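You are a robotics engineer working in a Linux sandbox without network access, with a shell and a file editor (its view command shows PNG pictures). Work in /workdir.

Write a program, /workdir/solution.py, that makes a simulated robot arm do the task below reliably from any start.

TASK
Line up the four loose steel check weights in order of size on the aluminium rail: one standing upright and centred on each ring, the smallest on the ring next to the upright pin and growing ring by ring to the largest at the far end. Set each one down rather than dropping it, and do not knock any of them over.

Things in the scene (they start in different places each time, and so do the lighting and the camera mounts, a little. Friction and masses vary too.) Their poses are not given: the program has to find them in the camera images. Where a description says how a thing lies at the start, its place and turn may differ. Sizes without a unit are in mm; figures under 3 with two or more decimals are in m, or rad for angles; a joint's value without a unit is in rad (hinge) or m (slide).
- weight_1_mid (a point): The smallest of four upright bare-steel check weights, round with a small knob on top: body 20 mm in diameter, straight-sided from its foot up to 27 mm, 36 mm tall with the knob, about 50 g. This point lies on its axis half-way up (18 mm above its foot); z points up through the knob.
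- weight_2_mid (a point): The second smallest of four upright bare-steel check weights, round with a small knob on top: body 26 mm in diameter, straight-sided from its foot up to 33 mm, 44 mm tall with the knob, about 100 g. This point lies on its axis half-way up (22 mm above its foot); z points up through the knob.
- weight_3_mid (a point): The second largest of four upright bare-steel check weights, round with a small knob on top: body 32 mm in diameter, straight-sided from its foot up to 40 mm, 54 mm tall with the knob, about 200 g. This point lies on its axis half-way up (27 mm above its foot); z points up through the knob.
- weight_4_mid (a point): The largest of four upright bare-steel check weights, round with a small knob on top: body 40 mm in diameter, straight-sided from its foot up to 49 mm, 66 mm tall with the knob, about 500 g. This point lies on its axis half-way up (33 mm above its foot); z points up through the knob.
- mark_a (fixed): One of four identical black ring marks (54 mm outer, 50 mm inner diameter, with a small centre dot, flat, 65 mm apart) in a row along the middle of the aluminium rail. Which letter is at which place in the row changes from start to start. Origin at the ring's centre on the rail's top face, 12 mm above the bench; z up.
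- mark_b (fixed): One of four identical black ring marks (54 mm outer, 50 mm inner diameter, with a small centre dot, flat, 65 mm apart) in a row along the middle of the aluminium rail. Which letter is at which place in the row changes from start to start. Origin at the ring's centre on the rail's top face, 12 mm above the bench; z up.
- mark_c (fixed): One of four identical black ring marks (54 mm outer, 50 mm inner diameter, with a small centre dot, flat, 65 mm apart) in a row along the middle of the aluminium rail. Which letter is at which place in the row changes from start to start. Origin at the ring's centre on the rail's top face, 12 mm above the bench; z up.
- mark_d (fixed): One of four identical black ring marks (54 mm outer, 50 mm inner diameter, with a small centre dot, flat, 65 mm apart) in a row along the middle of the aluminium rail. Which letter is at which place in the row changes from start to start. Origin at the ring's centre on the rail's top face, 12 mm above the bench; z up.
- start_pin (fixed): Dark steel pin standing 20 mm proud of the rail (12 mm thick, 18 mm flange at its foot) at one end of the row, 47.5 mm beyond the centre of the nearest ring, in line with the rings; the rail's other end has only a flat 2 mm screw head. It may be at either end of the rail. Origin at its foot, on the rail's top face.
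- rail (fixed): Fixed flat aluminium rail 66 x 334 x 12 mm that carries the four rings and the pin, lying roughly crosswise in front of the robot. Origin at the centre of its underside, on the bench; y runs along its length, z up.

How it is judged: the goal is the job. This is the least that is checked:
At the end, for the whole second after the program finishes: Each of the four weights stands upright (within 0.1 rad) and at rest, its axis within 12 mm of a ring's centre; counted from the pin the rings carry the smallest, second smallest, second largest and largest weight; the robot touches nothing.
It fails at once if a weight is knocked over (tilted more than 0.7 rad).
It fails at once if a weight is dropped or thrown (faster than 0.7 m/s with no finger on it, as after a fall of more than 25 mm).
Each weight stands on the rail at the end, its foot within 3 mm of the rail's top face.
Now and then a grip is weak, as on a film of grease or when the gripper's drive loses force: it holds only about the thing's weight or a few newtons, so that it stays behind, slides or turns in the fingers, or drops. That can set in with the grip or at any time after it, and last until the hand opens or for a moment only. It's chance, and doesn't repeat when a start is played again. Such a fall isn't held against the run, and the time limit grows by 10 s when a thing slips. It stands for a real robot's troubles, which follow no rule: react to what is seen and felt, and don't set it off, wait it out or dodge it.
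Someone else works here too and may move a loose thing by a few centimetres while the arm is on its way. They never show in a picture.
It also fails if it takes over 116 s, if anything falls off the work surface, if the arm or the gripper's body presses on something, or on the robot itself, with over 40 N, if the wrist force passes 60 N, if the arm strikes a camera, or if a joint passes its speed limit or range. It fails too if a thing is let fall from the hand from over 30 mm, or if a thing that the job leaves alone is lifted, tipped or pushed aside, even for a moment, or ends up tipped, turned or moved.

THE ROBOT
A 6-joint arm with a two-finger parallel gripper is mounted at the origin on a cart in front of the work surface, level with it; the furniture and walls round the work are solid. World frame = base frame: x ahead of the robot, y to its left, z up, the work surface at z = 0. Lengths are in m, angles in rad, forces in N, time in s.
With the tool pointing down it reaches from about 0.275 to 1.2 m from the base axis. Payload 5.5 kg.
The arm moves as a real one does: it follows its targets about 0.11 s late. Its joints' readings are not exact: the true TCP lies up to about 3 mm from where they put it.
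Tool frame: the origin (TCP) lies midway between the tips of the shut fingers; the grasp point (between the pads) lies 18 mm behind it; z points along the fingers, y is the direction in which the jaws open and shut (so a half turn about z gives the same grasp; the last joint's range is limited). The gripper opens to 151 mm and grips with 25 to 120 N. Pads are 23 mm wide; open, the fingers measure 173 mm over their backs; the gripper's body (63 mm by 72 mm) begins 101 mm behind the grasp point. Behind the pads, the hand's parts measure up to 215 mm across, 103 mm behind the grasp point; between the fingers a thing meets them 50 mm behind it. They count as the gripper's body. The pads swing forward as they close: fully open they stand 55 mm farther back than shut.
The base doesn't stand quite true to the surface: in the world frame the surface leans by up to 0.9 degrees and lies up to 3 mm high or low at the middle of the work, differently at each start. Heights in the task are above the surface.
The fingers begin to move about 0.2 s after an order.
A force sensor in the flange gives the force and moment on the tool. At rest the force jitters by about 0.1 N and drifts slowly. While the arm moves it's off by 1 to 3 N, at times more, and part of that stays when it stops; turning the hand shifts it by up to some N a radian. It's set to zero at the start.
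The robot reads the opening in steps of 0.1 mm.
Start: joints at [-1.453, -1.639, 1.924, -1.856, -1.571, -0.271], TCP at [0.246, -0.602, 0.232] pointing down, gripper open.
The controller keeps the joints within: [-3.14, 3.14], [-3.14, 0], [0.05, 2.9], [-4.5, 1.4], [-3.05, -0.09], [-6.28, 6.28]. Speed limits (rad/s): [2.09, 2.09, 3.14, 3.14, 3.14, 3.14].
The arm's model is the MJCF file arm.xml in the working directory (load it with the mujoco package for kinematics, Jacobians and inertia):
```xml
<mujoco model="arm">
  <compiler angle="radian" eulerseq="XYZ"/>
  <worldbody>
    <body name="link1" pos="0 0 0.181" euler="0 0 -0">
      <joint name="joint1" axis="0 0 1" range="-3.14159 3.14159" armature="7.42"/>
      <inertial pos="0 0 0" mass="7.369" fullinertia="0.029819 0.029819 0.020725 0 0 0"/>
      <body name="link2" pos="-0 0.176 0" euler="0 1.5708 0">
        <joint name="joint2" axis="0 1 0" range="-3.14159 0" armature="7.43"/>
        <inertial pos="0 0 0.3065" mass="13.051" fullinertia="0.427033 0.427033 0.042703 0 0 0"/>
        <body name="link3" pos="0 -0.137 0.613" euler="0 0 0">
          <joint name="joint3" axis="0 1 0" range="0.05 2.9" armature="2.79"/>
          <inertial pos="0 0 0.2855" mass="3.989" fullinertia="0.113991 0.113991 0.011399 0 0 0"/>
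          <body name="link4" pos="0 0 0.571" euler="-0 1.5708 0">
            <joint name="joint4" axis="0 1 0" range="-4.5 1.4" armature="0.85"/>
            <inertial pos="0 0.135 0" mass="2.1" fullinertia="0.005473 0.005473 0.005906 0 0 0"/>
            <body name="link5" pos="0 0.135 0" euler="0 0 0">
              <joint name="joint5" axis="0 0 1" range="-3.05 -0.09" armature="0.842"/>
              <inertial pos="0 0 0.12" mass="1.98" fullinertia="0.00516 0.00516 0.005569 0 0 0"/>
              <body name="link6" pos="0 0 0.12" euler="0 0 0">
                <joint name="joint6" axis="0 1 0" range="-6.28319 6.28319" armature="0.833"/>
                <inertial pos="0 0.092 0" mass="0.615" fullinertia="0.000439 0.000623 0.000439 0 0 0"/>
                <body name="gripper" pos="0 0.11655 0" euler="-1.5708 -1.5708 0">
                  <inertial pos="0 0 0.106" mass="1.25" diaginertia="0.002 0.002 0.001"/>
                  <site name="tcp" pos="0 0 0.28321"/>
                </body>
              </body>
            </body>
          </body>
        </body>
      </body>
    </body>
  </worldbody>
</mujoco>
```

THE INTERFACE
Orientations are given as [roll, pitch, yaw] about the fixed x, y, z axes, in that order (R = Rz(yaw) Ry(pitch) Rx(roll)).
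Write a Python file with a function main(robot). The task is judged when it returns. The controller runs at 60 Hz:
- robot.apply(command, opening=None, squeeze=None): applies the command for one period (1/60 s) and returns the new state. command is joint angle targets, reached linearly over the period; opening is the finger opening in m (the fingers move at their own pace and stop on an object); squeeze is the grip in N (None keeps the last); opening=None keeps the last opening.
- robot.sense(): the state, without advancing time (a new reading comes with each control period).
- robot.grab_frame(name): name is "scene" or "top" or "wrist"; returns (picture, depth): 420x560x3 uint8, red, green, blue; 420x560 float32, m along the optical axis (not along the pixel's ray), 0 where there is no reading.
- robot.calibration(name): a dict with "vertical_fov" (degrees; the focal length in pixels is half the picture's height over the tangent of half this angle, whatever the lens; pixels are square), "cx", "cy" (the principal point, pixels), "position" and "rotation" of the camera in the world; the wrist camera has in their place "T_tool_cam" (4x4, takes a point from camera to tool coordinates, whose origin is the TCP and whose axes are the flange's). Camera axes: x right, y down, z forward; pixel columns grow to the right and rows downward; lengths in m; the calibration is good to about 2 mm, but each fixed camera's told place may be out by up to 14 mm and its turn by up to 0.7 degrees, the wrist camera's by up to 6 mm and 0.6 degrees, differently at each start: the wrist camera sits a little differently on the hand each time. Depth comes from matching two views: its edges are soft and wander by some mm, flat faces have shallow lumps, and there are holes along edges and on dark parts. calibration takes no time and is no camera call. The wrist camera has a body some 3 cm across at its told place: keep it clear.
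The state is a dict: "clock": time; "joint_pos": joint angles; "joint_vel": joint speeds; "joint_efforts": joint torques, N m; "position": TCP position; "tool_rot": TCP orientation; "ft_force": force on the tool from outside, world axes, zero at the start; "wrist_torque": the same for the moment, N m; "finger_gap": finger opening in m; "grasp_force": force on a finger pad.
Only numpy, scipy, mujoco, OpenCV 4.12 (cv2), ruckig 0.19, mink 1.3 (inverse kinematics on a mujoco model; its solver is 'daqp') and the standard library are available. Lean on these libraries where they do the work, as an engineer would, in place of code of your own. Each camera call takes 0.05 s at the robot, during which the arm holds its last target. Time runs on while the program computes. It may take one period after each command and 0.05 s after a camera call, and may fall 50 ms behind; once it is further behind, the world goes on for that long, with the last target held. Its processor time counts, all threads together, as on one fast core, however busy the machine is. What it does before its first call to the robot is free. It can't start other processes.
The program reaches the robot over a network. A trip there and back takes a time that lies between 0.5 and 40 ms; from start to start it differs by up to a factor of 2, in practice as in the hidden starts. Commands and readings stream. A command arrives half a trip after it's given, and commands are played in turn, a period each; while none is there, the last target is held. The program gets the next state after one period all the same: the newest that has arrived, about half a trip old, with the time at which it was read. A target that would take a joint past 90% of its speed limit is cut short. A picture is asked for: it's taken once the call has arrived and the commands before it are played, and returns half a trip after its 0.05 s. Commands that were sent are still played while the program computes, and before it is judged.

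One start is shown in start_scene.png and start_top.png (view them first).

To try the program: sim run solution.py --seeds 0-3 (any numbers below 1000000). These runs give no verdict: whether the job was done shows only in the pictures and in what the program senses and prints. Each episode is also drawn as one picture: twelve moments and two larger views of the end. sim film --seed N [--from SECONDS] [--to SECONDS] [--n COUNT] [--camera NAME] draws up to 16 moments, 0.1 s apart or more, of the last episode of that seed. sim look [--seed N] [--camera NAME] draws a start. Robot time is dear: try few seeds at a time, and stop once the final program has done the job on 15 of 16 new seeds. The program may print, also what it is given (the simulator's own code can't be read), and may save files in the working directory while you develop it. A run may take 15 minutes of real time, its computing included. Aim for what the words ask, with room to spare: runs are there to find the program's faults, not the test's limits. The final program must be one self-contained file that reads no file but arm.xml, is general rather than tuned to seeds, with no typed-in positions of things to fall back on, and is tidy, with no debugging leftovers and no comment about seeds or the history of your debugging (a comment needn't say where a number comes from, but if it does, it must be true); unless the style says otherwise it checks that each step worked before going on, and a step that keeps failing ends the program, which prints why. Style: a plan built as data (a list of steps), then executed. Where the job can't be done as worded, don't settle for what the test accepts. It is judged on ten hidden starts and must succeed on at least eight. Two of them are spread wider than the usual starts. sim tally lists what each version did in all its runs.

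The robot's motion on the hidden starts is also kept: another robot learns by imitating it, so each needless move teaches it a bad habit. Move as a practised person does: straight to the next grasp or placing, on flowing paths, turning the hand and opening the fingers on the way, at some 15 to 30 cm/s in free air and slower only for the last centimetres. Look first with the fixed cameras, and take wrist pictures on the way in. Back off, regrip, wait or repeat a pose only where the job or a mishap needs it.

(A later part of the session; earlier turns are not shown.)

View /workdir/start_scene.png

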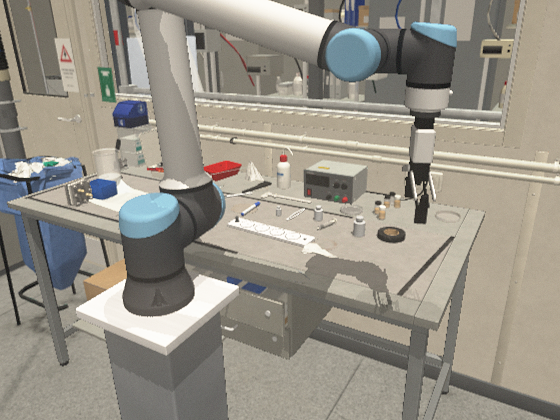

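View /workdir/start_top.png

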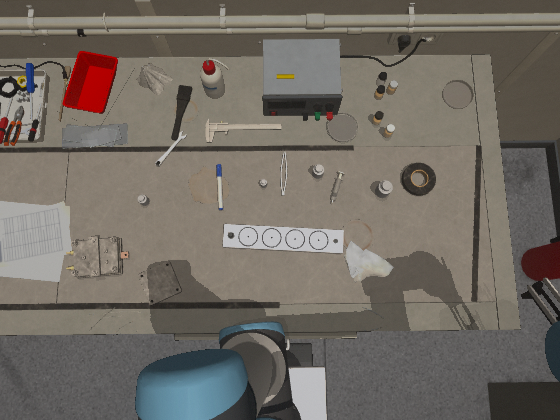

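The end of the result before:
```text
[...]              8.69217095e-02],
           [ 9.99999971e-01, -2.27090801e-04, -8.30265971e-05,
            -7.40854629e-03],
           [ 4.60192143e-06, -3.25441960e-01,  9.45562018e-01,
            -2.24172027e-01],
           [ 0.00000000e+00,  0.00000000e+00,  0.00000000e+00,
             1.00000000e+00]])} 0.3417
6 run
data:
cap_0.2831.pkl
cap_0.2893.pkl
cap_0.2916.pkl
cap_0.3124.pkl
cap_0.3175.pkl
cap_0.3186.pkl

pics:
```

```bash
cd /workdir; i=0; for n in 3124 3186 2916 2893 3175 2831; do mv data/cap_0.$n.pkl data/s$i.pkl; i=$((i+1)); done
cat > v.py <<'E'
import numpy as np,pickle,cv2
from scipy.spatial.transform import Rotation as Ro
def cloud(dep,c):
    f=210/np.tan(np.radians(c['vertical_fov']/2)); v,u=np.mgrid[:420,:560]
    P=np.stack([(u-c['cx'])/f*dep,(v-c['cy'])/f*dep,dep],-1)
    return P@Ro.from_euler('xyz',c['rotation']).as_matrix().T+c['position']
if __name__=='__main__':
  rows=[]
  for i in range(6):
    d=pickle.load(open(f'data/s{i}.pkl','rb')); im,dep=d['top']; P=cloud(dep,d['top_c'])
    z=P[...,2]; m=(abs(z)<.03)&(dep>0)&(P[...,0]>.25)&(P[...,0]<.8)&(abs(P[...,1])<.55)
    A=np.dstack([P[...,:2],np.ones_like(z)])
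    for t in (.01,.005,.004):
        k=np.linalg.lstsq(A[m],z[m],rcond=None)[0]; h=z-A@k; m&=abs(h)<t
    print(k,h[m].std(), np.std((dep-d['top2'][1])[m&(d['top2'][1]>0)]))
    H=cv2.applyColorMap(np.clip((h+.01)/.08*255,0,255).astype('u1'),cv2.COLORMAP_TURBO);H[dep==0]=0
    rows.append(cv2.resize(np.hstack([im[110:310,90:470,::-1],H[110:310,90:470]]),None,fx=2.5,fy=2.5,interpolation=cv2.INTER_CUBIC))
  cv2.imwrite('a.png',np.vstack(rows[:3]));cv2.imwrite('b.png',np.vstack(rows[3:]))
  im,dep=d['wrist'];cv2.imwrite('c.png',np.hstack([im[...,::-1],cv2.applyColorMap(np.clip(dep/.7*255,0,255).astype('u1'),cv2.COLORMAP_TURBO)]))
E
python v.py
```

View /workdir/a.png

View /workdir/b.png

View /workdir/c.png

```text
[-0.00411076  0.00955424  0.00427305] 0.002120369696981511 0.0039038106
[-0.01627572  0.00863154  0.00283986] 0.0021174976931040007 0.003871202
[0.00715904 0.01492187 0.00396302] 0.002145539156486889 0.004109849
[ 0.0103044  -0.00309716 -0.00279284] 0.0021382376901805914 0.003948995
[-1.52910049e-02 -5.66518259e-05 -2.55043608e-03] 0.0021198211176234427 0.0038513574
[-0.00223674  0.01308775 -0.01004022] 0.0021372384607061326 0.004062983
```

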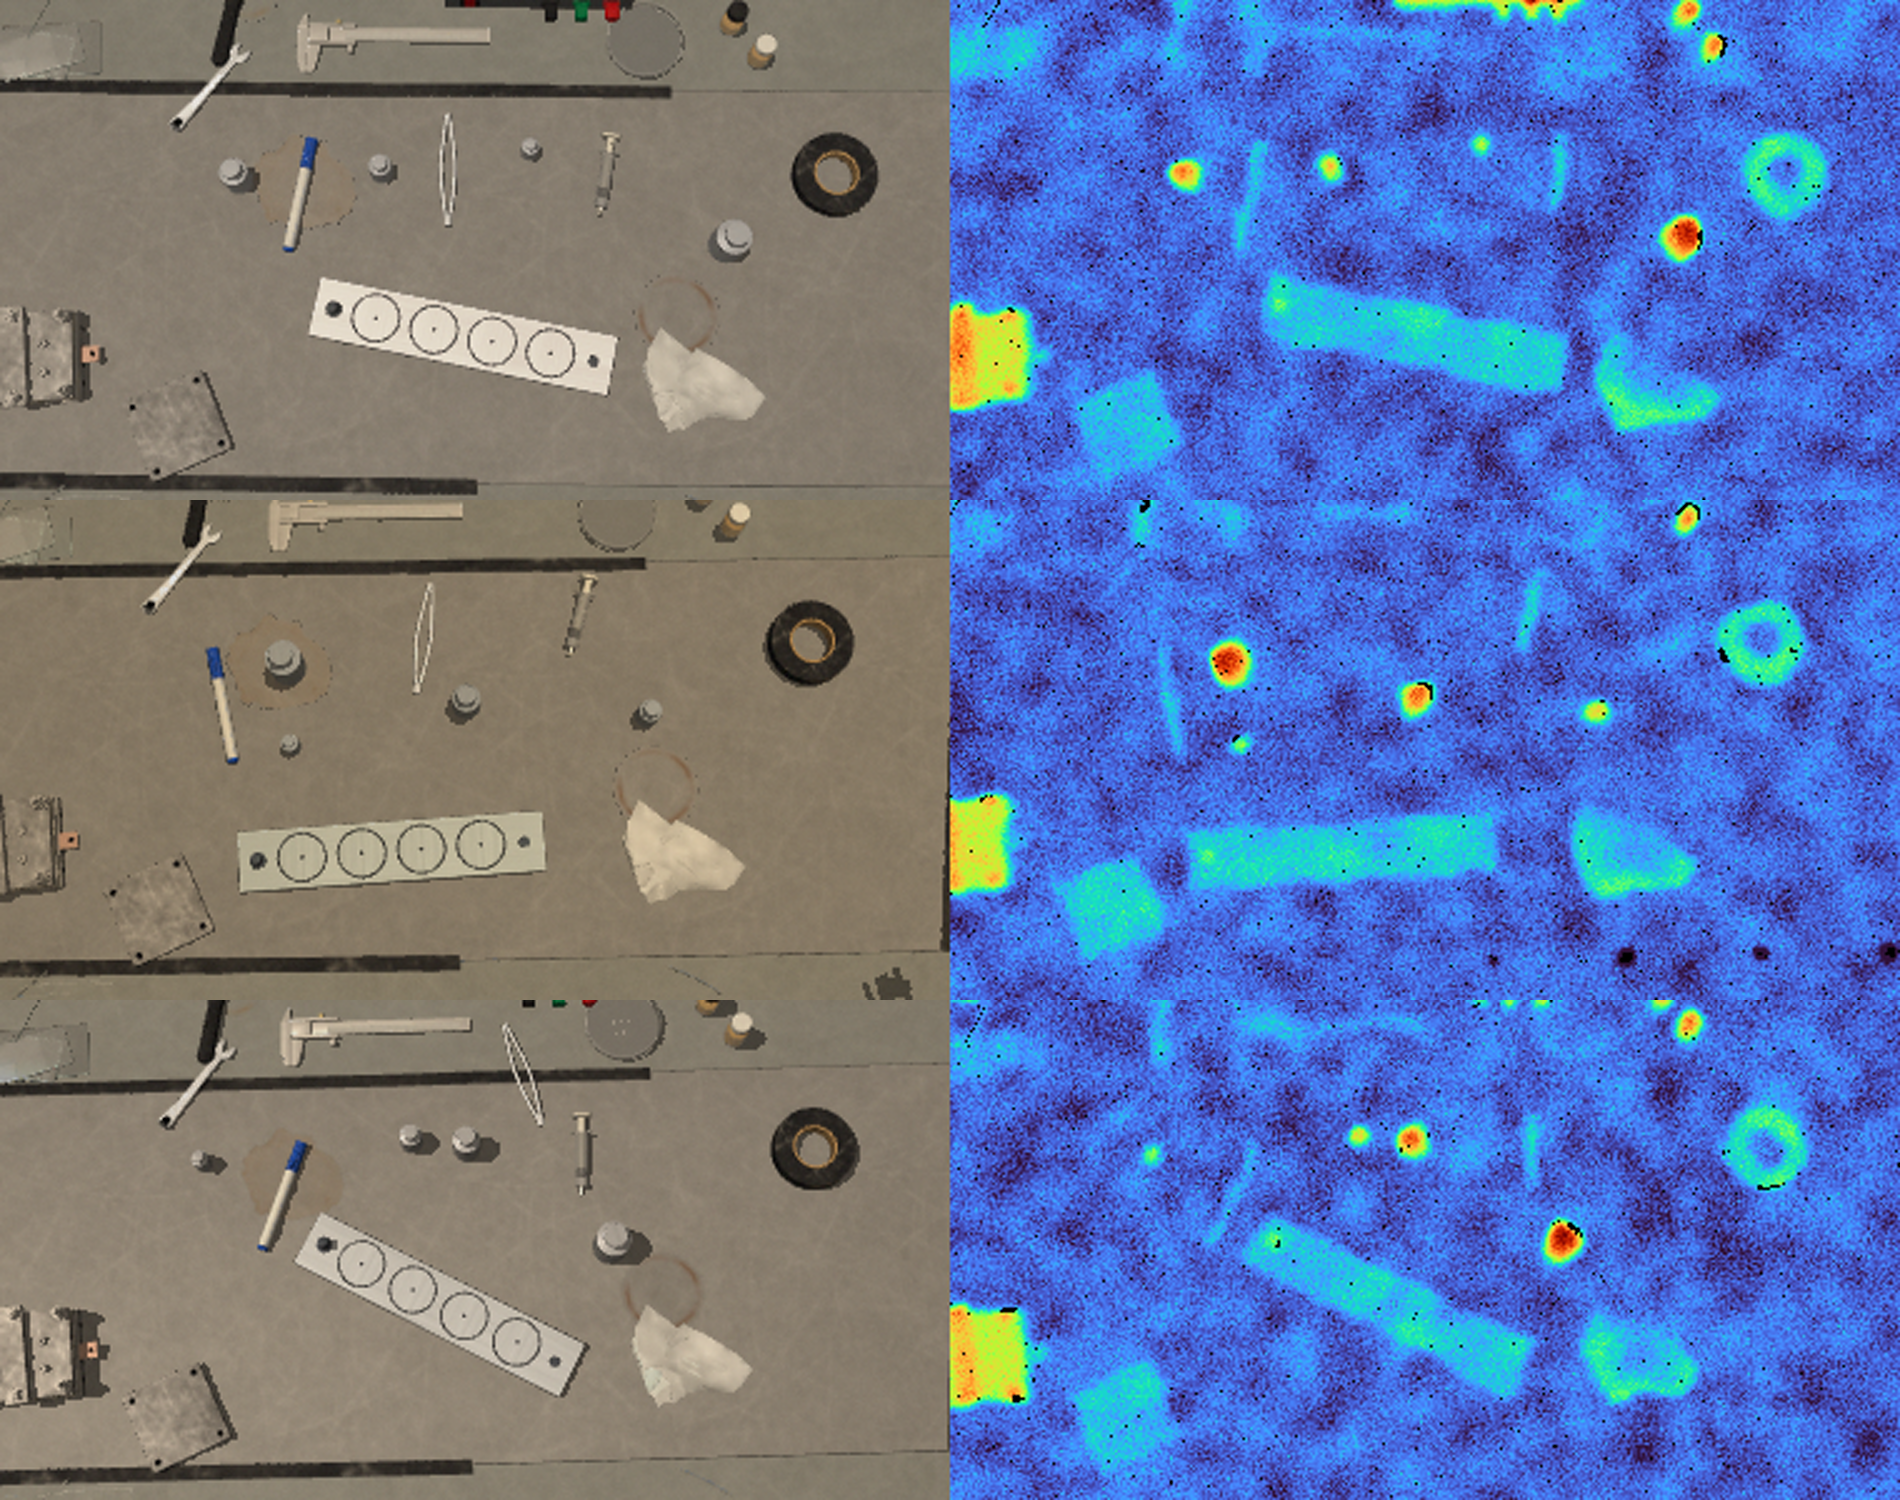

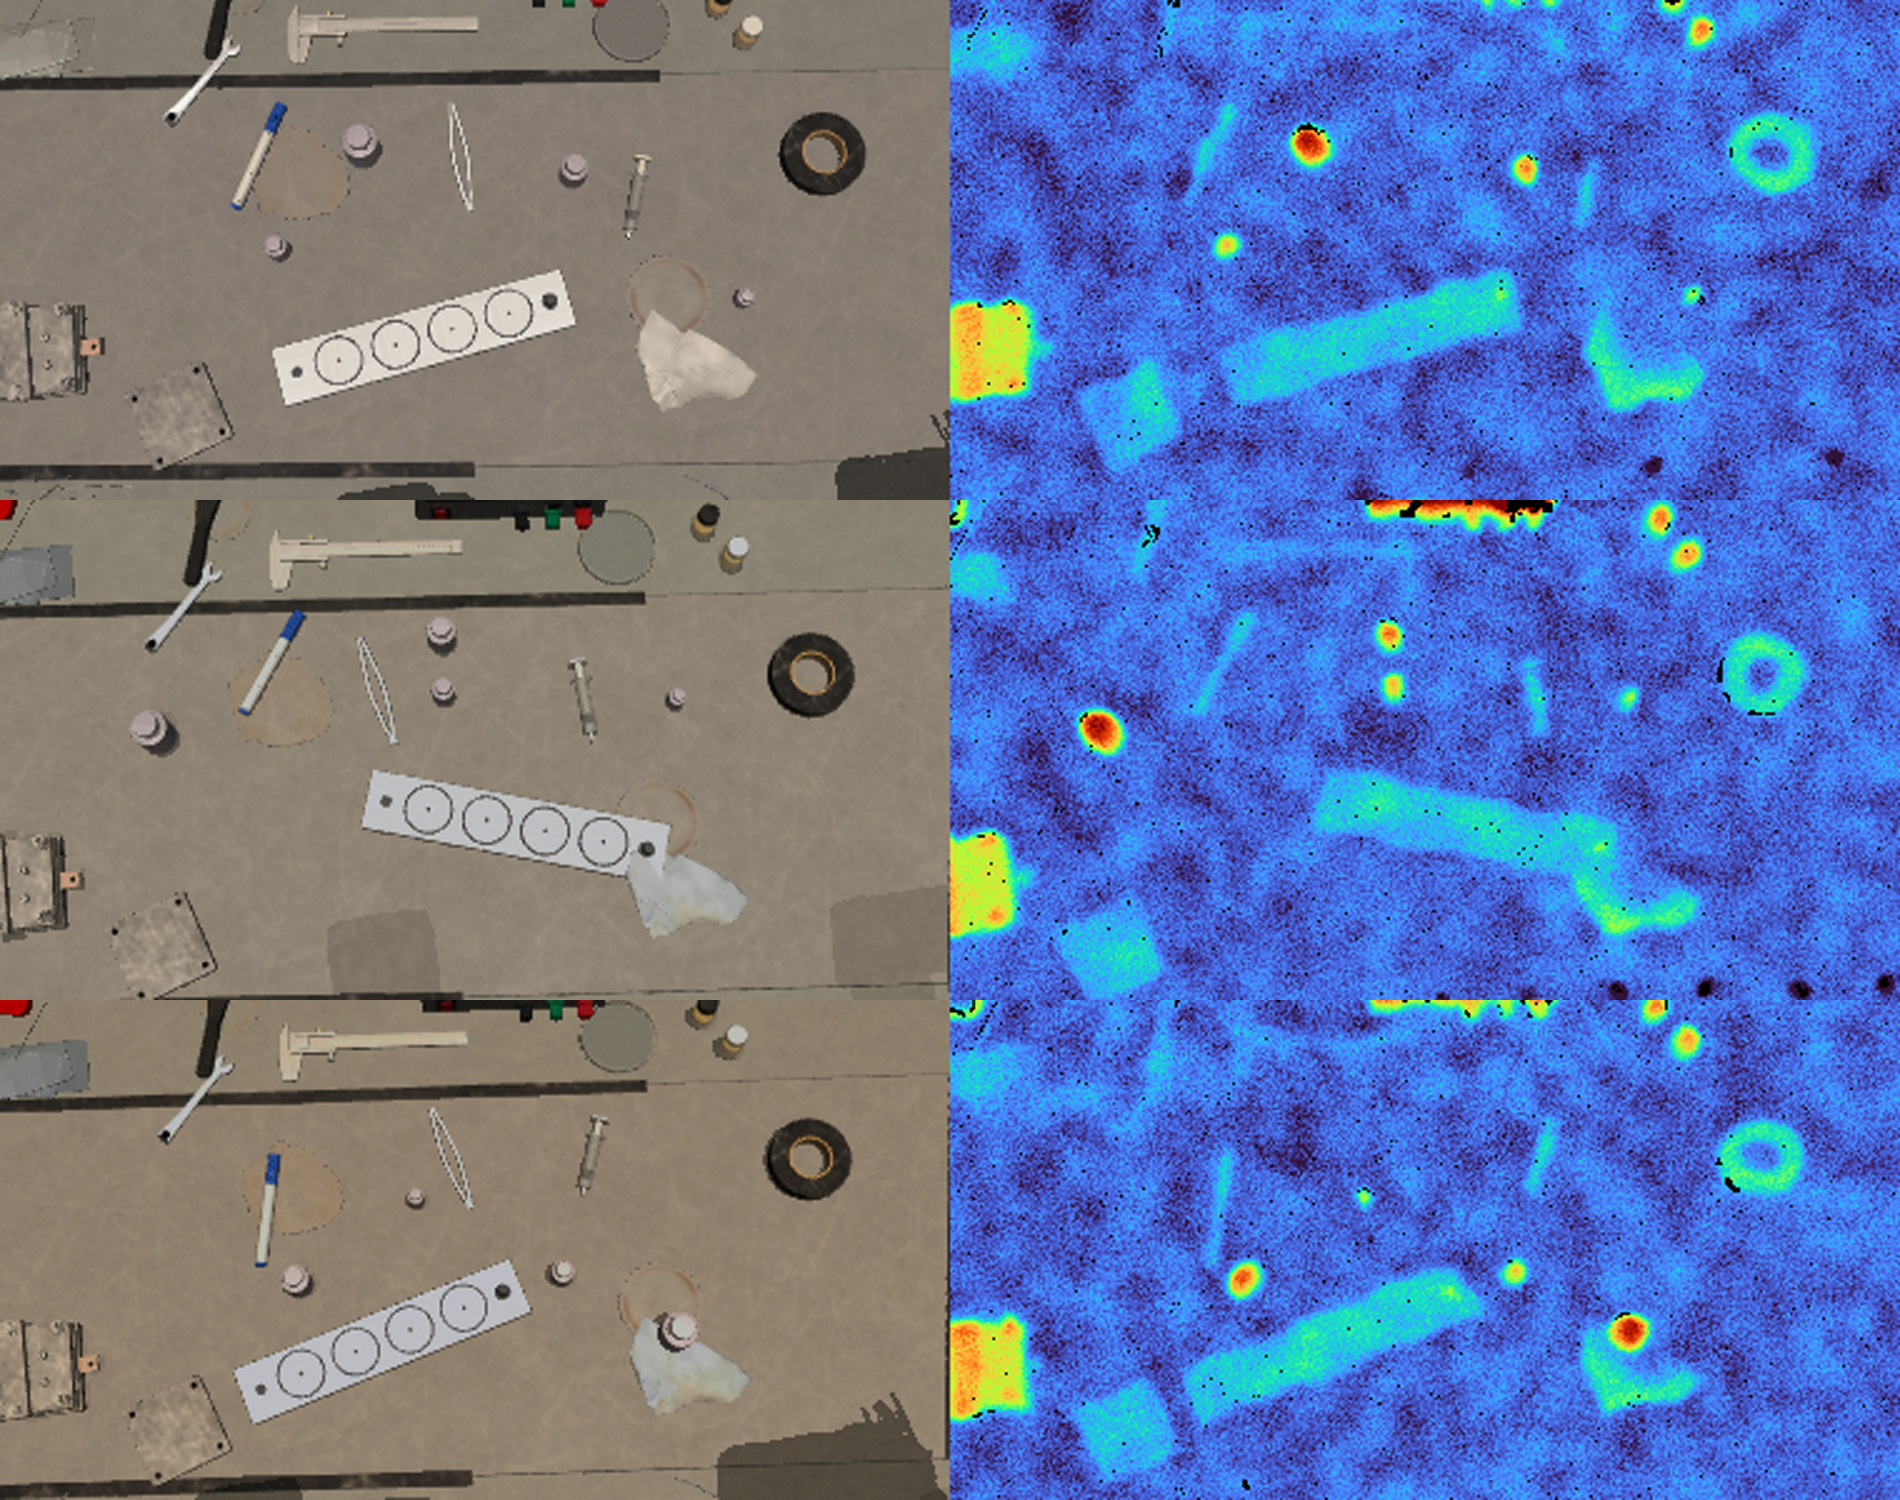

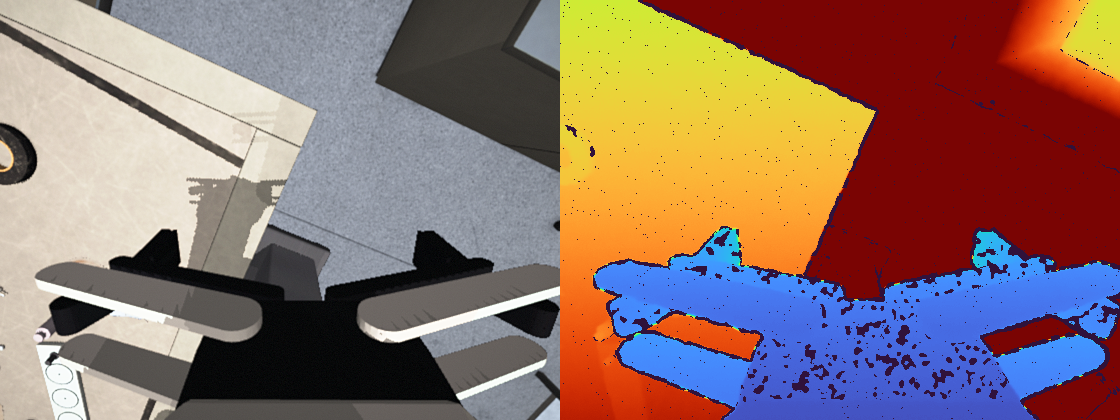

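```bash
cd /workdir; cat > v2.py <<'E'
from v import *
from scipy import ndimage as ni
tiles=[];fing=[]
for i in range(6):
    d=pickle.load(open(f'data/s{i}.pkl','rb')); im,dep=d['top']; P=cloud(dep,d['top_c'])
    z=P[...,2]; m=(abs(z)<.03)&(dep>0)&(P[...,0]>.25)&(P[...,0]<.8)&(abs(P[...,1])<.55)
    A=np.dstack([P[...,:2],np.ones_like(z)])
    for t in (.01,.006,.006):
        k=np.linalg.lstsq(A[m],z[m],rcond=None)[0]; h=z-A@k; m&=abs(h)<t
    ok=(dep>0)*1.; hs=ni.gaussian_filter(h*ok,1)/np.maximum(ni.gaussian_filter(ok,1),1e-3)
    pk=np.argwhere((hs==ni.maximum_filter(hs,9))&(hs>.016)&(hs<.09))
    v,u=np.mgrid[-14:15,-14:15];r=np.hypot(u,v);row=[]
    print('seed',i)
    for a,b in pk:
        if not(14<=a<405 and 14<=b<545):continue
        w=hs[a-14:a+15,b-14:b+15]
        l,_=ni.label(w>.6*hs[a,b]);bl=l==l[14,14]
        if r[bl].max()>11:continue
        c=im[a-14:a+15,b-14:b+15]
        print('  ',P[a,b,:2].round(3),'h %.1f d %.1f'%(hs[a,b]*1e3,2*np.sqrt(bl.sum()/np.pi)*1.33/.489),c[bl].mean(0).round(),c[bl].std(0).round())
        row.append(cv2.resize(c[...,::-1],None,fx=4,fy=4,interpolation=cv2.INTER_CUBIC))
    tiles.append(np.hstack((row+[row[0]*0]*16)[:16]))
    fing.append(cv2.resize(np.hstack([d['wrist'][0][205:285,100:200,::-1],d['wrist'][0][205:285,400:500,::-1]]),None,fx=4,fy=4,interpolation=cv2.INTER_NEAREST))
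cv2.imwrite('a.png',np.vstack(tiles));f=np.hstack([np.vstack(fing[:3]),np.vstack(fing[3:])]);cv2.imwrite('b.png',(255*(f/255)**.5).astype('u1'))
E
python v2.py
```

View /workdir/a.png

View /workdir/b.png

```text
seed 0
   [ 0.966 -0.355] h 47.1 d 23.4 [44. 41. 37.] [31. 29. 26.]
   [ 0.937 -0.38 ] h 44.7 d 23.6 [165. 151. 128.] [30. 32. 34.]
   [ 0.923 -0.347] h 47.1 d 25.3 [50. 44. 36.] [33. 27. 19.]
   [ 0.841 -0.333] h 49.8 d 23.2 [42. 37. 33.] [14. 12. 10.]
   [ 0.805 -0.363] h 48.1 d 22.8 [186. 172. 149.] [34. 34. 34.]
   [ 0.695 -0.1  ] h 28.3 d 15.6 [152. 145. 137.] [26. 25. 23.]
   [0.666 0.066] h 39.6 d 19.7 [147. 141. 133.] [35. 33. 32.]
   [0.659 0.23 ] h 49.1 d 27.1 [148. 142. 134.] [37. 36. 34.]
   [ 0.587 -0.319] h 63.7 d 37.2 [159. 152. 144.] [25. 24. 23.]
   [0.517 0.124] h 23.1 d 31.0 [183. 176. 164.] [70. 67. 61.]
seed 1
   [ 0.955 -0.331] h 47.9 d 25.3 [50. 45. 38.] [37. 34. 28.]
   [ 0.921 -0.358] h 45.7 d 24.7 [160. 141. 109.] [38. 39. 39.]
   [ 0.905 -0.32 ] h 51.4 d 24.6 [43. 37. 28.] [28. 23. 17.]
   [ 0.833 -0.31 ] h 46.2 d 22.8 [41. 36. 29.] [17. 14. 11.]
   [ 0.783 -0.34 ] h 46.8 d 22.1 [183. 162. 128.] [44. 45. 43.]
   [0.626 0.171] h 62.5 d 37.3 [126. 119. 104.] [35. 34. 30.]
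   [ 0.59  -0.037] h 51.5 d 29.1 [134. 127. 112.] [25. 24. 21.]
   [ 0.569 -0.23 ] h 37.4 d 21.7 [123. 116. 103.] [38. 36. 32.]
   [0.542 0.158] h 24.4 d 15.6 [141. 134. 118.] [22. 21. 18.]
seed 2
   [ 0.292 -0.064] h 44.6 d 26.2 [50. 46. 41.] [37. 34. 30.]
   [ 0.939 -0.372] h 48.2 d 23.0 [161. 145. 121.] [34. 35. 37.]
   [ 0.926 -0.343] h 44.2 d 23.2 [53. 45. 35.] [38. 31. 22.]
   [0.946 0.221] h 16.9 d 31.3 [31. 28. 25.] [6. 5. 5.]
   [ 0.844 -0.328] h 46.6 d 23.2 [46. 40. 31.] [29. 21. 12.]
   [ 0.81  -0.354] h 48.3 d 24.2 [186. 170. 145.] [37. 37. 36.]
   [0.691 0.024] h 35.2 d 17.6 [161. 152. 140.] [38. 37. 34.]
   [ 0.68  -0.036] h 53.6 d 26.8 [160. 151. 138.] [32. 31. 29.]
   [0.681 0.258] h 23.9 d 16.8 [137. 128. 117.] [33. 31. 29.]
   [ 0.562 -0.198] h 66.9 d 33.3 [159. 150. 138.] [29. 28. 26.]
   [0.575 0.122] h 23.2 d 27.3 [136. 130. 122.] [65. 62. 56.]
seed 3
   [ 0.289 -0.055] h 45.7 d 24.7 [54. 50. 47.] [38. 36. 33.]
   [ 0.927 -0.385] h 41.1 d 23.0 [153. 137. 116.] [34. 37. 41.]
   [ 0.916 -0.35 ] h 45.9 d 25.1 [50. 43. 35.] [34. 26. 15.]
   [ 0.832 -0.339] h 47.5 d 21.3 [50. 43. 36.] [33. 24. 15.]
   [ 0.796 -0.369] h 49.0 d 23.4 [181. 165. 145.] [41. 43. 44.]
   [0.667 0.074] h 65.3 d 34.3 [152. 139. 138.] [39. 36. 35.]
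   [ 0.636 -0.167] h 48.0 d 23.0 [157. 143. 142.] [34. 31. 31.]
   [0.558 0.163] h 40.1 d 20.1 [154. 141. 139.] [33. 30. 30.]
   [ 0.498 -0.349] h 25.1 d 16.2 [144. 132. 130.] [41. 37. 37.]
seed 4
   [ 0.942 -0.349] h 49.5 d 24.6 [61. 57. 52.] [44. 41. 36.]
   [ 0.913 -0.381] h 46.7 d 24.9 [135. 126. 110.] [28. 34. 43.]
   [ 0.824 -0.331] h 49.2 d 24.2 [61. 53. 41.] [42. 35. 22.]
   [ 0.777 -0.359] h 45.4 d 25.3 [148. 140. 124.] [36. 42. 54.]
   [ 0.696 -0.021] h 50.6 d 22.8 [151. 140. 138.] [41. 38. 37.]
   [ 0.642 -0.024] h 41.0 d 21.5 [155. 144. 141.] [30. 28. 28.]
   [ 0.622 -0.286] h 25.5 d 16.2 [148. 137. 135.] [38. 35. 35.]
   [0.601 0.293] h 66.9 d 37.7 [145. 134. 132.] [43. 40. 39.]
   [ 0.454 -0.239] h 23.8 d 24.7 [126. 128. 126.] [57. 58. 61.]
seed 5
   [ 0.924 -0.38 ] h 46.7 d 24.7 [137. 127. 113.] [28. 35. 45.]
   [ 0.837 -0.332] h 47.6 d 23.6 [52. 43. 32.] [36. 29. 16.]
   [ 0.793 -0.366] h 45.3 d 24.4 [157. 149. 133.] [35. 42. 51.]
   [0.627 0.014] h 26.4 d 14.4 [164. 147. 140.] [27. 25. 24.]
   [ 0.531 -0.153] h 39.2 d 20.4 [171. 161. 154.] [25. 27. 26.]
   [0.534 0.149] h 53.9 d 27.5 [167. 152. 145.] [31. 30. 30.]
   [ 0.514 -0.08 ] h 25.6 d 27.6 [136. 135. 137.] [58. 60. 65.]
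   [ 0.459 -0.271] h 64.5 d 33.5 [168. 159. 152.] [34. 37. 35.]
```

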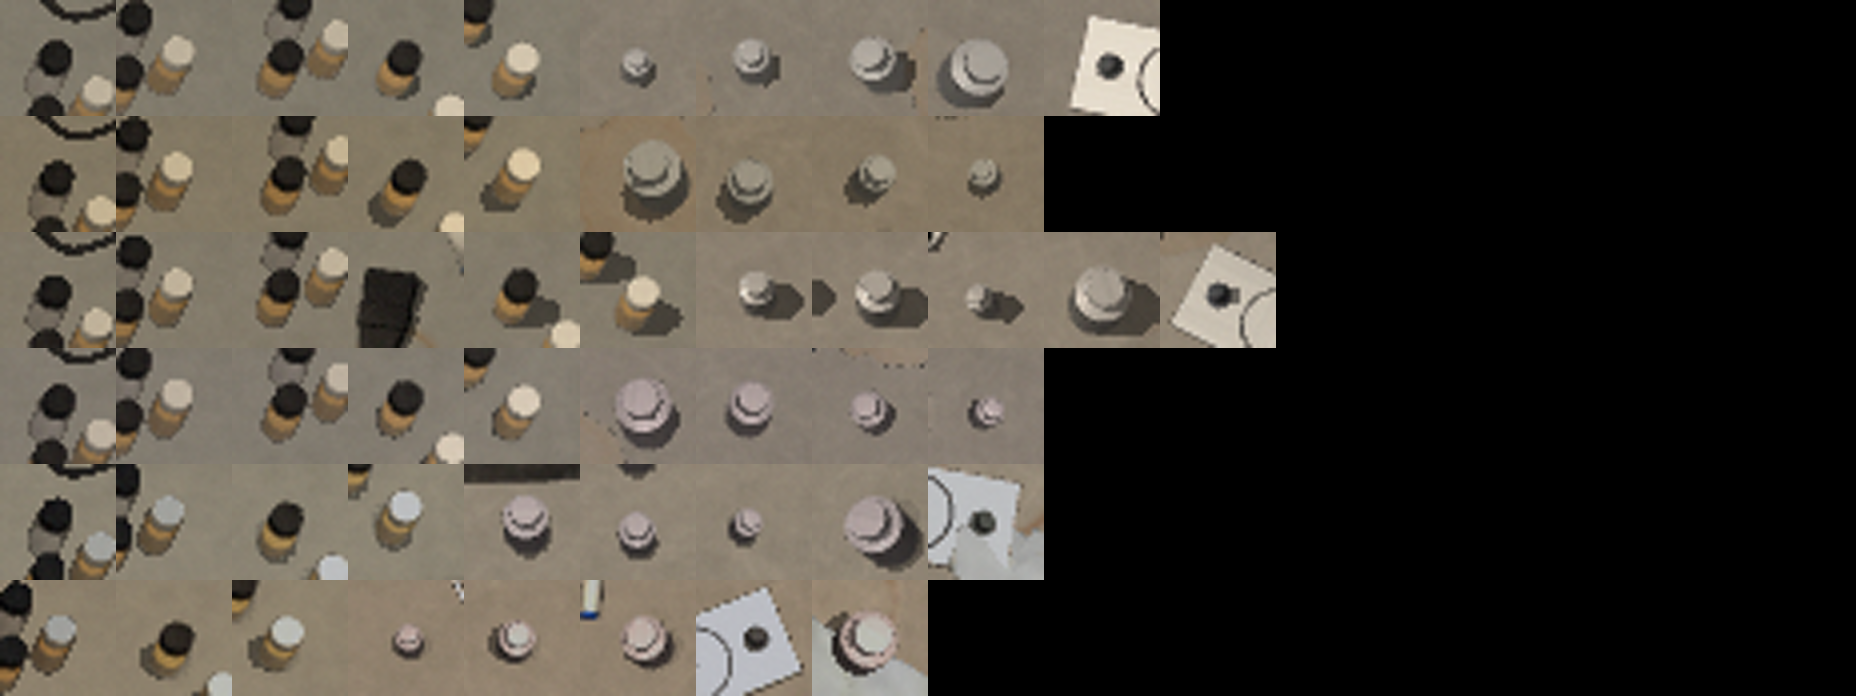

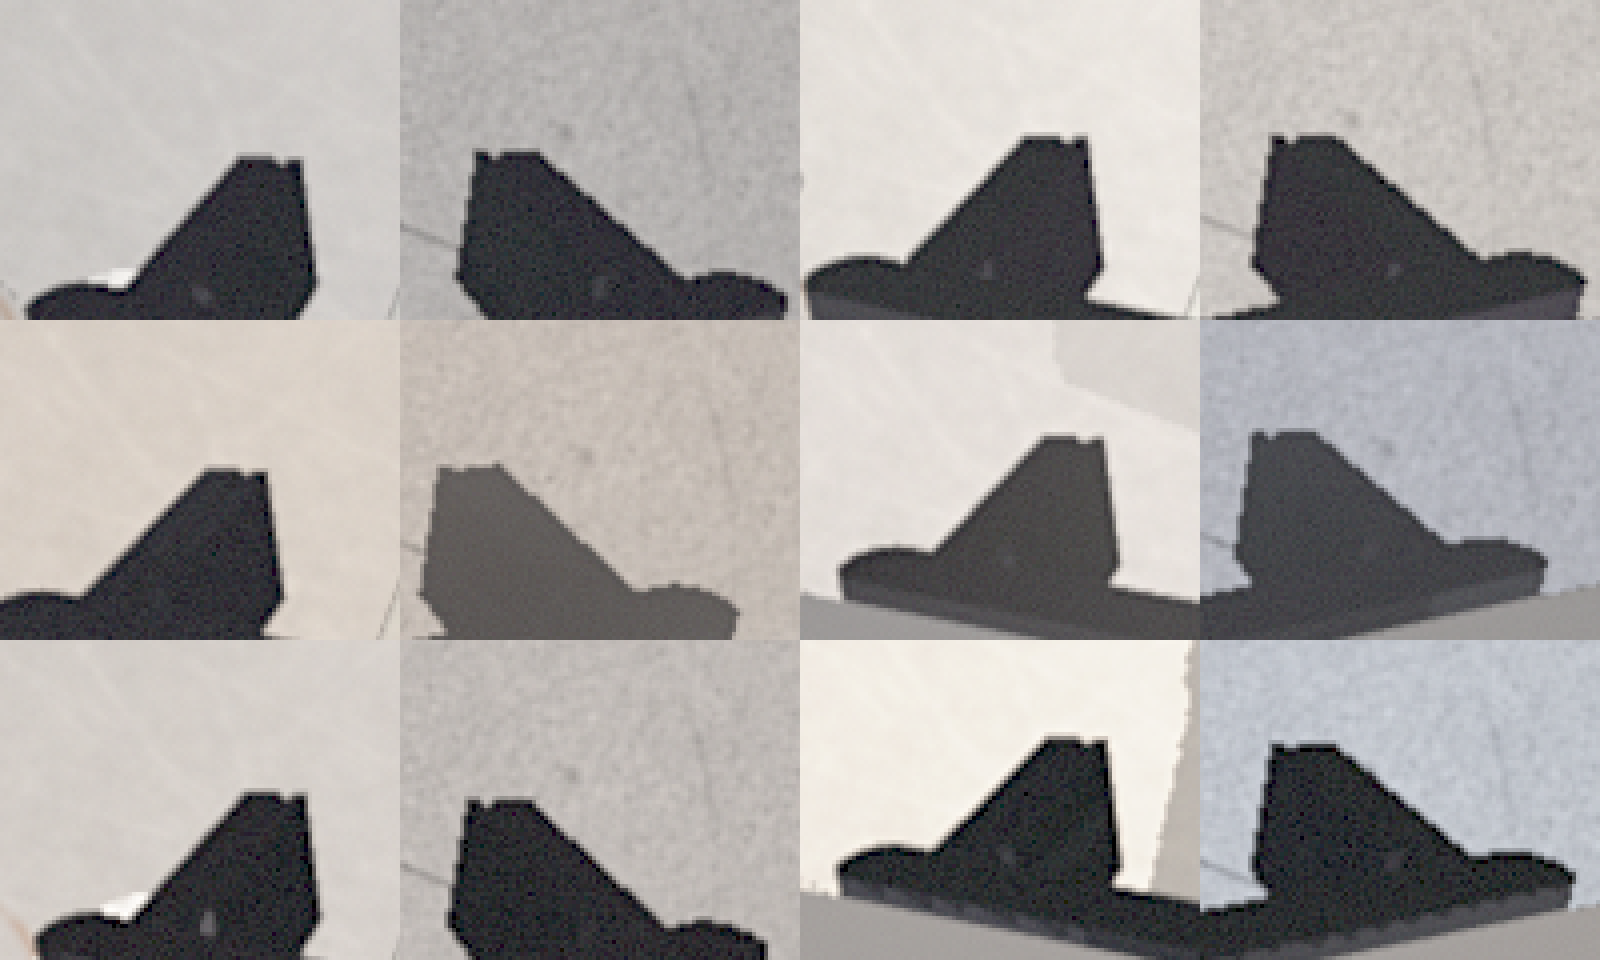

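```bash
cd /workdir; cat > base.py <<'E'
from dataclasses import dataclass
import cv2, mink, mujoco
import numpy as np
import ruckig
from scipy import ndimage
from scipy.optimize import linear_sum_assignment
from scipy.spatial.transform import Rotation
cv2.setNumThreads(1)
DT=1/60
class Glide:
    def __init__(s,p,v,a,j):
        n=len(p); s.otg=ruckig.Ruckig(n,DT); s.i=ruckig.InputParameter(n); s.o=ruckig.OutputParameter(n)
        s.i.current_position=s.i.target_position=list(p); s.i.max_velocity=v; s.i.max_acceleration=a; s.i.max_jerk=j
        s.i.synchronization=ruckig.Synchronization.Phase; s.done=True
    def aim(s,p): s.i.target_position=list(p); s.done=False
    def step(s):
        s.done=s.otg.update(s.i,s.o)==ruckig.Result.Finished; s.o.pass_to_input(s.i); return s.o.new_position
class Arm:
    def __init__(s,robot):
        s.r=robot; s.c=mink.Configuration(mujoco.MjModel.from_xml_path('arm.xml')); s.t=mink.FrameTask('tcp','site',1.,1.)
        s.s=robot.sense(); s.c.update(s.s['joint_pos']); p=s.s['position']
        s.h=Glide([p[0],p[1],s.s['tool_rot'][2]],[.28,.28,1.5],[.8,.8,4],[5,5,25]); s.v=Glide([p[2]],[.2],[.8],[5]); s.op=None; s.log=[]
    def step(s):
        x,y,a=s.h.step(); z,=s.v.step()
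        s.t.set_target(mink.SE3.from_rotation_and_translation(mink.SO3.from_rpy_radians(np.pi,0,a),np.array([x,y,z])))
        for _ in range(2): s.c.integrate_inplace(mink.solve_ik(s.c,[s.t],DT,'daqp',damping=1e-9),DT)
        s.s=s.r.apply(s.c.q,s.op,40); s.log.append((s.s,(x,y,z,a)))
    def go(s,x,y,z,a):
        s.h.aim([x,y,a]); s.v.aim([z])
        while not(s.h.done and s.v.done): s.step()
    def wait(s,t):
        for _ in range(int(t*60)): s.step()
def main(robot):
    import pickle
    A=Arm(robot); F=[]
    def pic(tag):
        b=robot.sense(); f=robot.grab_frame('wrist'); a=robot.sense(); A.log.append((a,None)); F.append((tag,f,b,a))
    pic('start'); A.op=.06
    Y=-1.75
    A.go(.5,.03,.15,Y);A.wait(.5);pic('rail')
    A.h.aim([.5,.2,Y]);A.wait(.45);pic('railmove');A.wait(.9);pic('rail2')
    A.go(.692,-.1,.12,Y);A.wait(.5);pic('w1hi')
    A.go(.692,-.1,.06,Y);A.wait(.5);pic('w1lo')
    A.go(.692,-.1,.06,Y+1.5);A.wait(.5);pic('w1lo_turn')
    A.go(.692,-.1,.12,Y);A.op=.085
    A.go(.587,-.319,.12,Y);A.wait(.5);pic('w4hi')
    A.go(.587,-.319,.075,Y);A.wait(.5);pic('w4lo')
    A.go(.587,-.319,.11,Y);A.op=.02;A.wait(1.2);pic('w4closed')
    pickle.dump((F,A.log,robot.calibration('wrist')),open('data/exp.pkl','wb'))
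E
sim run base.py --seeds 0; cat > v3.py <<'E'
import pickle,numpy as np,cv2
from scipy.spatial.transform import Rotation as Ro
F,L,c=pickle.load(open('data/exp.pkl','rb'));T=c['T_tool_cam'];o=[]
for tag,(im,dep),b,a in F[1:]:
    f=210/np.tan(np.radians(c['vertical_fov']/2)); v,u=np.mgrid[:420,:560]
    P=np.stack([(u-c['cx'])/f*dep,(v-c['cy'])/f*dep,dep],-1)@T[:3,:3].T+T[:3,3]
    P=P@Ro.from_euler('xyz',a['tool_rot']).as_matrix().T+a['position']
    H=cv2.applyColorMap(np.clip((P[...,2]+.01)/.08*255,0,255).astype('u1'),cv2.COLORMAP_TURBO);H[dep==0]=0
    o.append(np.vstack([im[:330,:,::-1],H[:330]]));print(tag,b['clock'],a['clock'],b['position'],a['position'])
cv2.imwrite('a.png',np.vstack([np.hstack(o[i:i+3]) for i in (0,3,6)]))
for s,t in L[0:100:5]: print(s['clock'],s['finger_gap'],s['ft_force'].round(1),s['position'].round(4),np.round(t or 0,4))
E
python v3.py
```

View /workdir/a.png

```text
seed 0: ran (18.5 s, 0.05 s of it while the program computed)
  peaks (forces smoothed over 0.04 s; joint_speed as a share of its limit): {'wrist_N': 3.36, 'joint_speed': 0.48}
seed 0 drawn, picture: /workdir/pics/film_7_0.png
1 run
rail 3.3333 3.4167 [0.50000312 0.03000202 0.15000027] [0.50000101 0.03000064 0.14999782]
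railmove 3.8667 3.95 [0.5001236  0.05338332 0.15000777] [0.5001725  0.07109475 0.14996501]
rail2 4.85 4.9333 [0.499987   0.20001051 0.14999189] [0.49999598 0.20001152 0.14999677]
w1hi 7.0167 7.1 [ 0.6920033  -0.10000575  0.12000179] [ 0.69200386 -0.1000012   0.11999944]
w1lo 8.3333 8.4167 [ 0.69200227 -0.10000101  0.06000043] [ 0.69200327 -0.10000252  0.06000124]
w1lo_turn 10.4667 10.55 [ 0.69200342 -0.09999945  0.06000237] [ 0.69200248 -0.09999998  0.06000079]
w4hi 13.9 13.9833 [ 0.58700465 -0.31900302  0.12000314] [ 0.5870009  -0.31900125  0.12000046]
w4lo 15.15 15.2333 [ 0.58700358 -0.31900201  0.07500251] [ 0.58700122 -0.31900145  0.07500042]
w4closed 17.05 17.1333 [ 0.58700306 -0.31900349  0.11000228] [ 0.58700152 -0.31900279  0.1100024 ]
0.0667 0.150792 [ 0.   0.1 -0.1] [ 0.2464 -0.6015  0.232 ] 0
0.15 0.150792 [-0.   0.1 -0.1] [ 0.2464 -0.6015  0.232 ] [ 0.2466 -0.601   0.2315 -1.1824]
0.2333 0.150792 [-0.5 -0.5  0. ] [ 0.2465 -0.6014  0.2319] [ 0.2479 -0.5976  0.2282 -1.1855]
0.3167 0.149572 [-1.  -1.8  1.7] [ 0.2471 -0.5999  0.2304] [ 0.2514 -0.5891  0.2196 -1.1932]
0.4 0.140788 [-1.1 -1.7  2.1] [ 0.2493 -0.5947  0.2251] [ 0.257  -0.575   0.206  -1.2059]
0.4833 0.129442 [-0.2 -1.6  1. ] [ 0.2535 -0.5843  0.2148] [ 0.2648 -0.5556  0.1897 -1.2233]
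0.5667 0.11577799999999999 [-0.4 -0.5 -1.3] [ 0.26   -0.5683  0.2003] [ 0.2739 -0.5329  0.1736 -1.2437]
0.65 0.09991799999999999 [-0.5  0.4  0.1] [ 0.2682 -0.5477  0.1841] [ 0.2833 -0.5096  0.1607 -1.2647]
0.7333 0.083326 [-0.2 -0.7 -1.9] [ 0.2773 -0.5247  0.1692] [ 0.2927 -0.4862  0.153  -1.2857]
0.8167 0.069784 [-0.9 -0.1 -1. ] [ 0.2866 -0.5013  0.1581] [ 0.3021 -0.4629  0.1503 -1.3067]
0.9 0.060146 [ 0.3 -0.6 -1.6] [ 0.296  -0.4778  0.1522] [ 0.3114 -0.4396  0.15   -1.3276]
0.9833 0.060024 [ 0.5 -0.7 -1.4] [ 0.3054 -0.4546  0.1503] [ 0.3208 -0.4162  0.15   -1.3486]
1.0667 0.060024 [ 0.7  0.3 -0.1] [ 0.3148 -0.4315  0.1501] [ 0.3302 -0.3929  0.15   -1.3696]
1.15 0.060024 [ 1.6 -0.7 -0.4] [ 0.3243 -0.4082  0.1501] [ 0.3395 -0.3696  0.15   -1.3906]
1.2333 0.060024 [ 1.1 -0.6 -0.7] [ 0.3336 -0.3849  0.1501] [ 0.3489 -0.3462  0.15   -1.4116]
1.3167 0.060024 [ 0.3 -0.2 -1.2] [ 0.343  -0.3616  0.1501] [ 0.3583 -0.3229  0.15   -1.4326]
1.4 0.060024 [ 1.5  1.  -0.7] [ 0.3524 -0.3382  0.1501] [ 0.3676 -0.2996  0.15   -1.4536]
1.4833 0.060024 [ 1.7 -0.6 -0. ] [ 0.3618 -0.315   0.1501] [ 0.377  -0.2762  0.15   -1.4746]
1.5667 0.060024 [ 0.9 -0.6 -0.4] [ 0.3712 -0.2916  0.1501] [ 0.3864 -0.2529  0.15   -1.4955]
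1.65 0.060024 [ 2.7  0.2 -0.2] [ 0.3805 -0.2683  0.1501] [ 0.3958 -0.2296  0.15   -1.5165]
```

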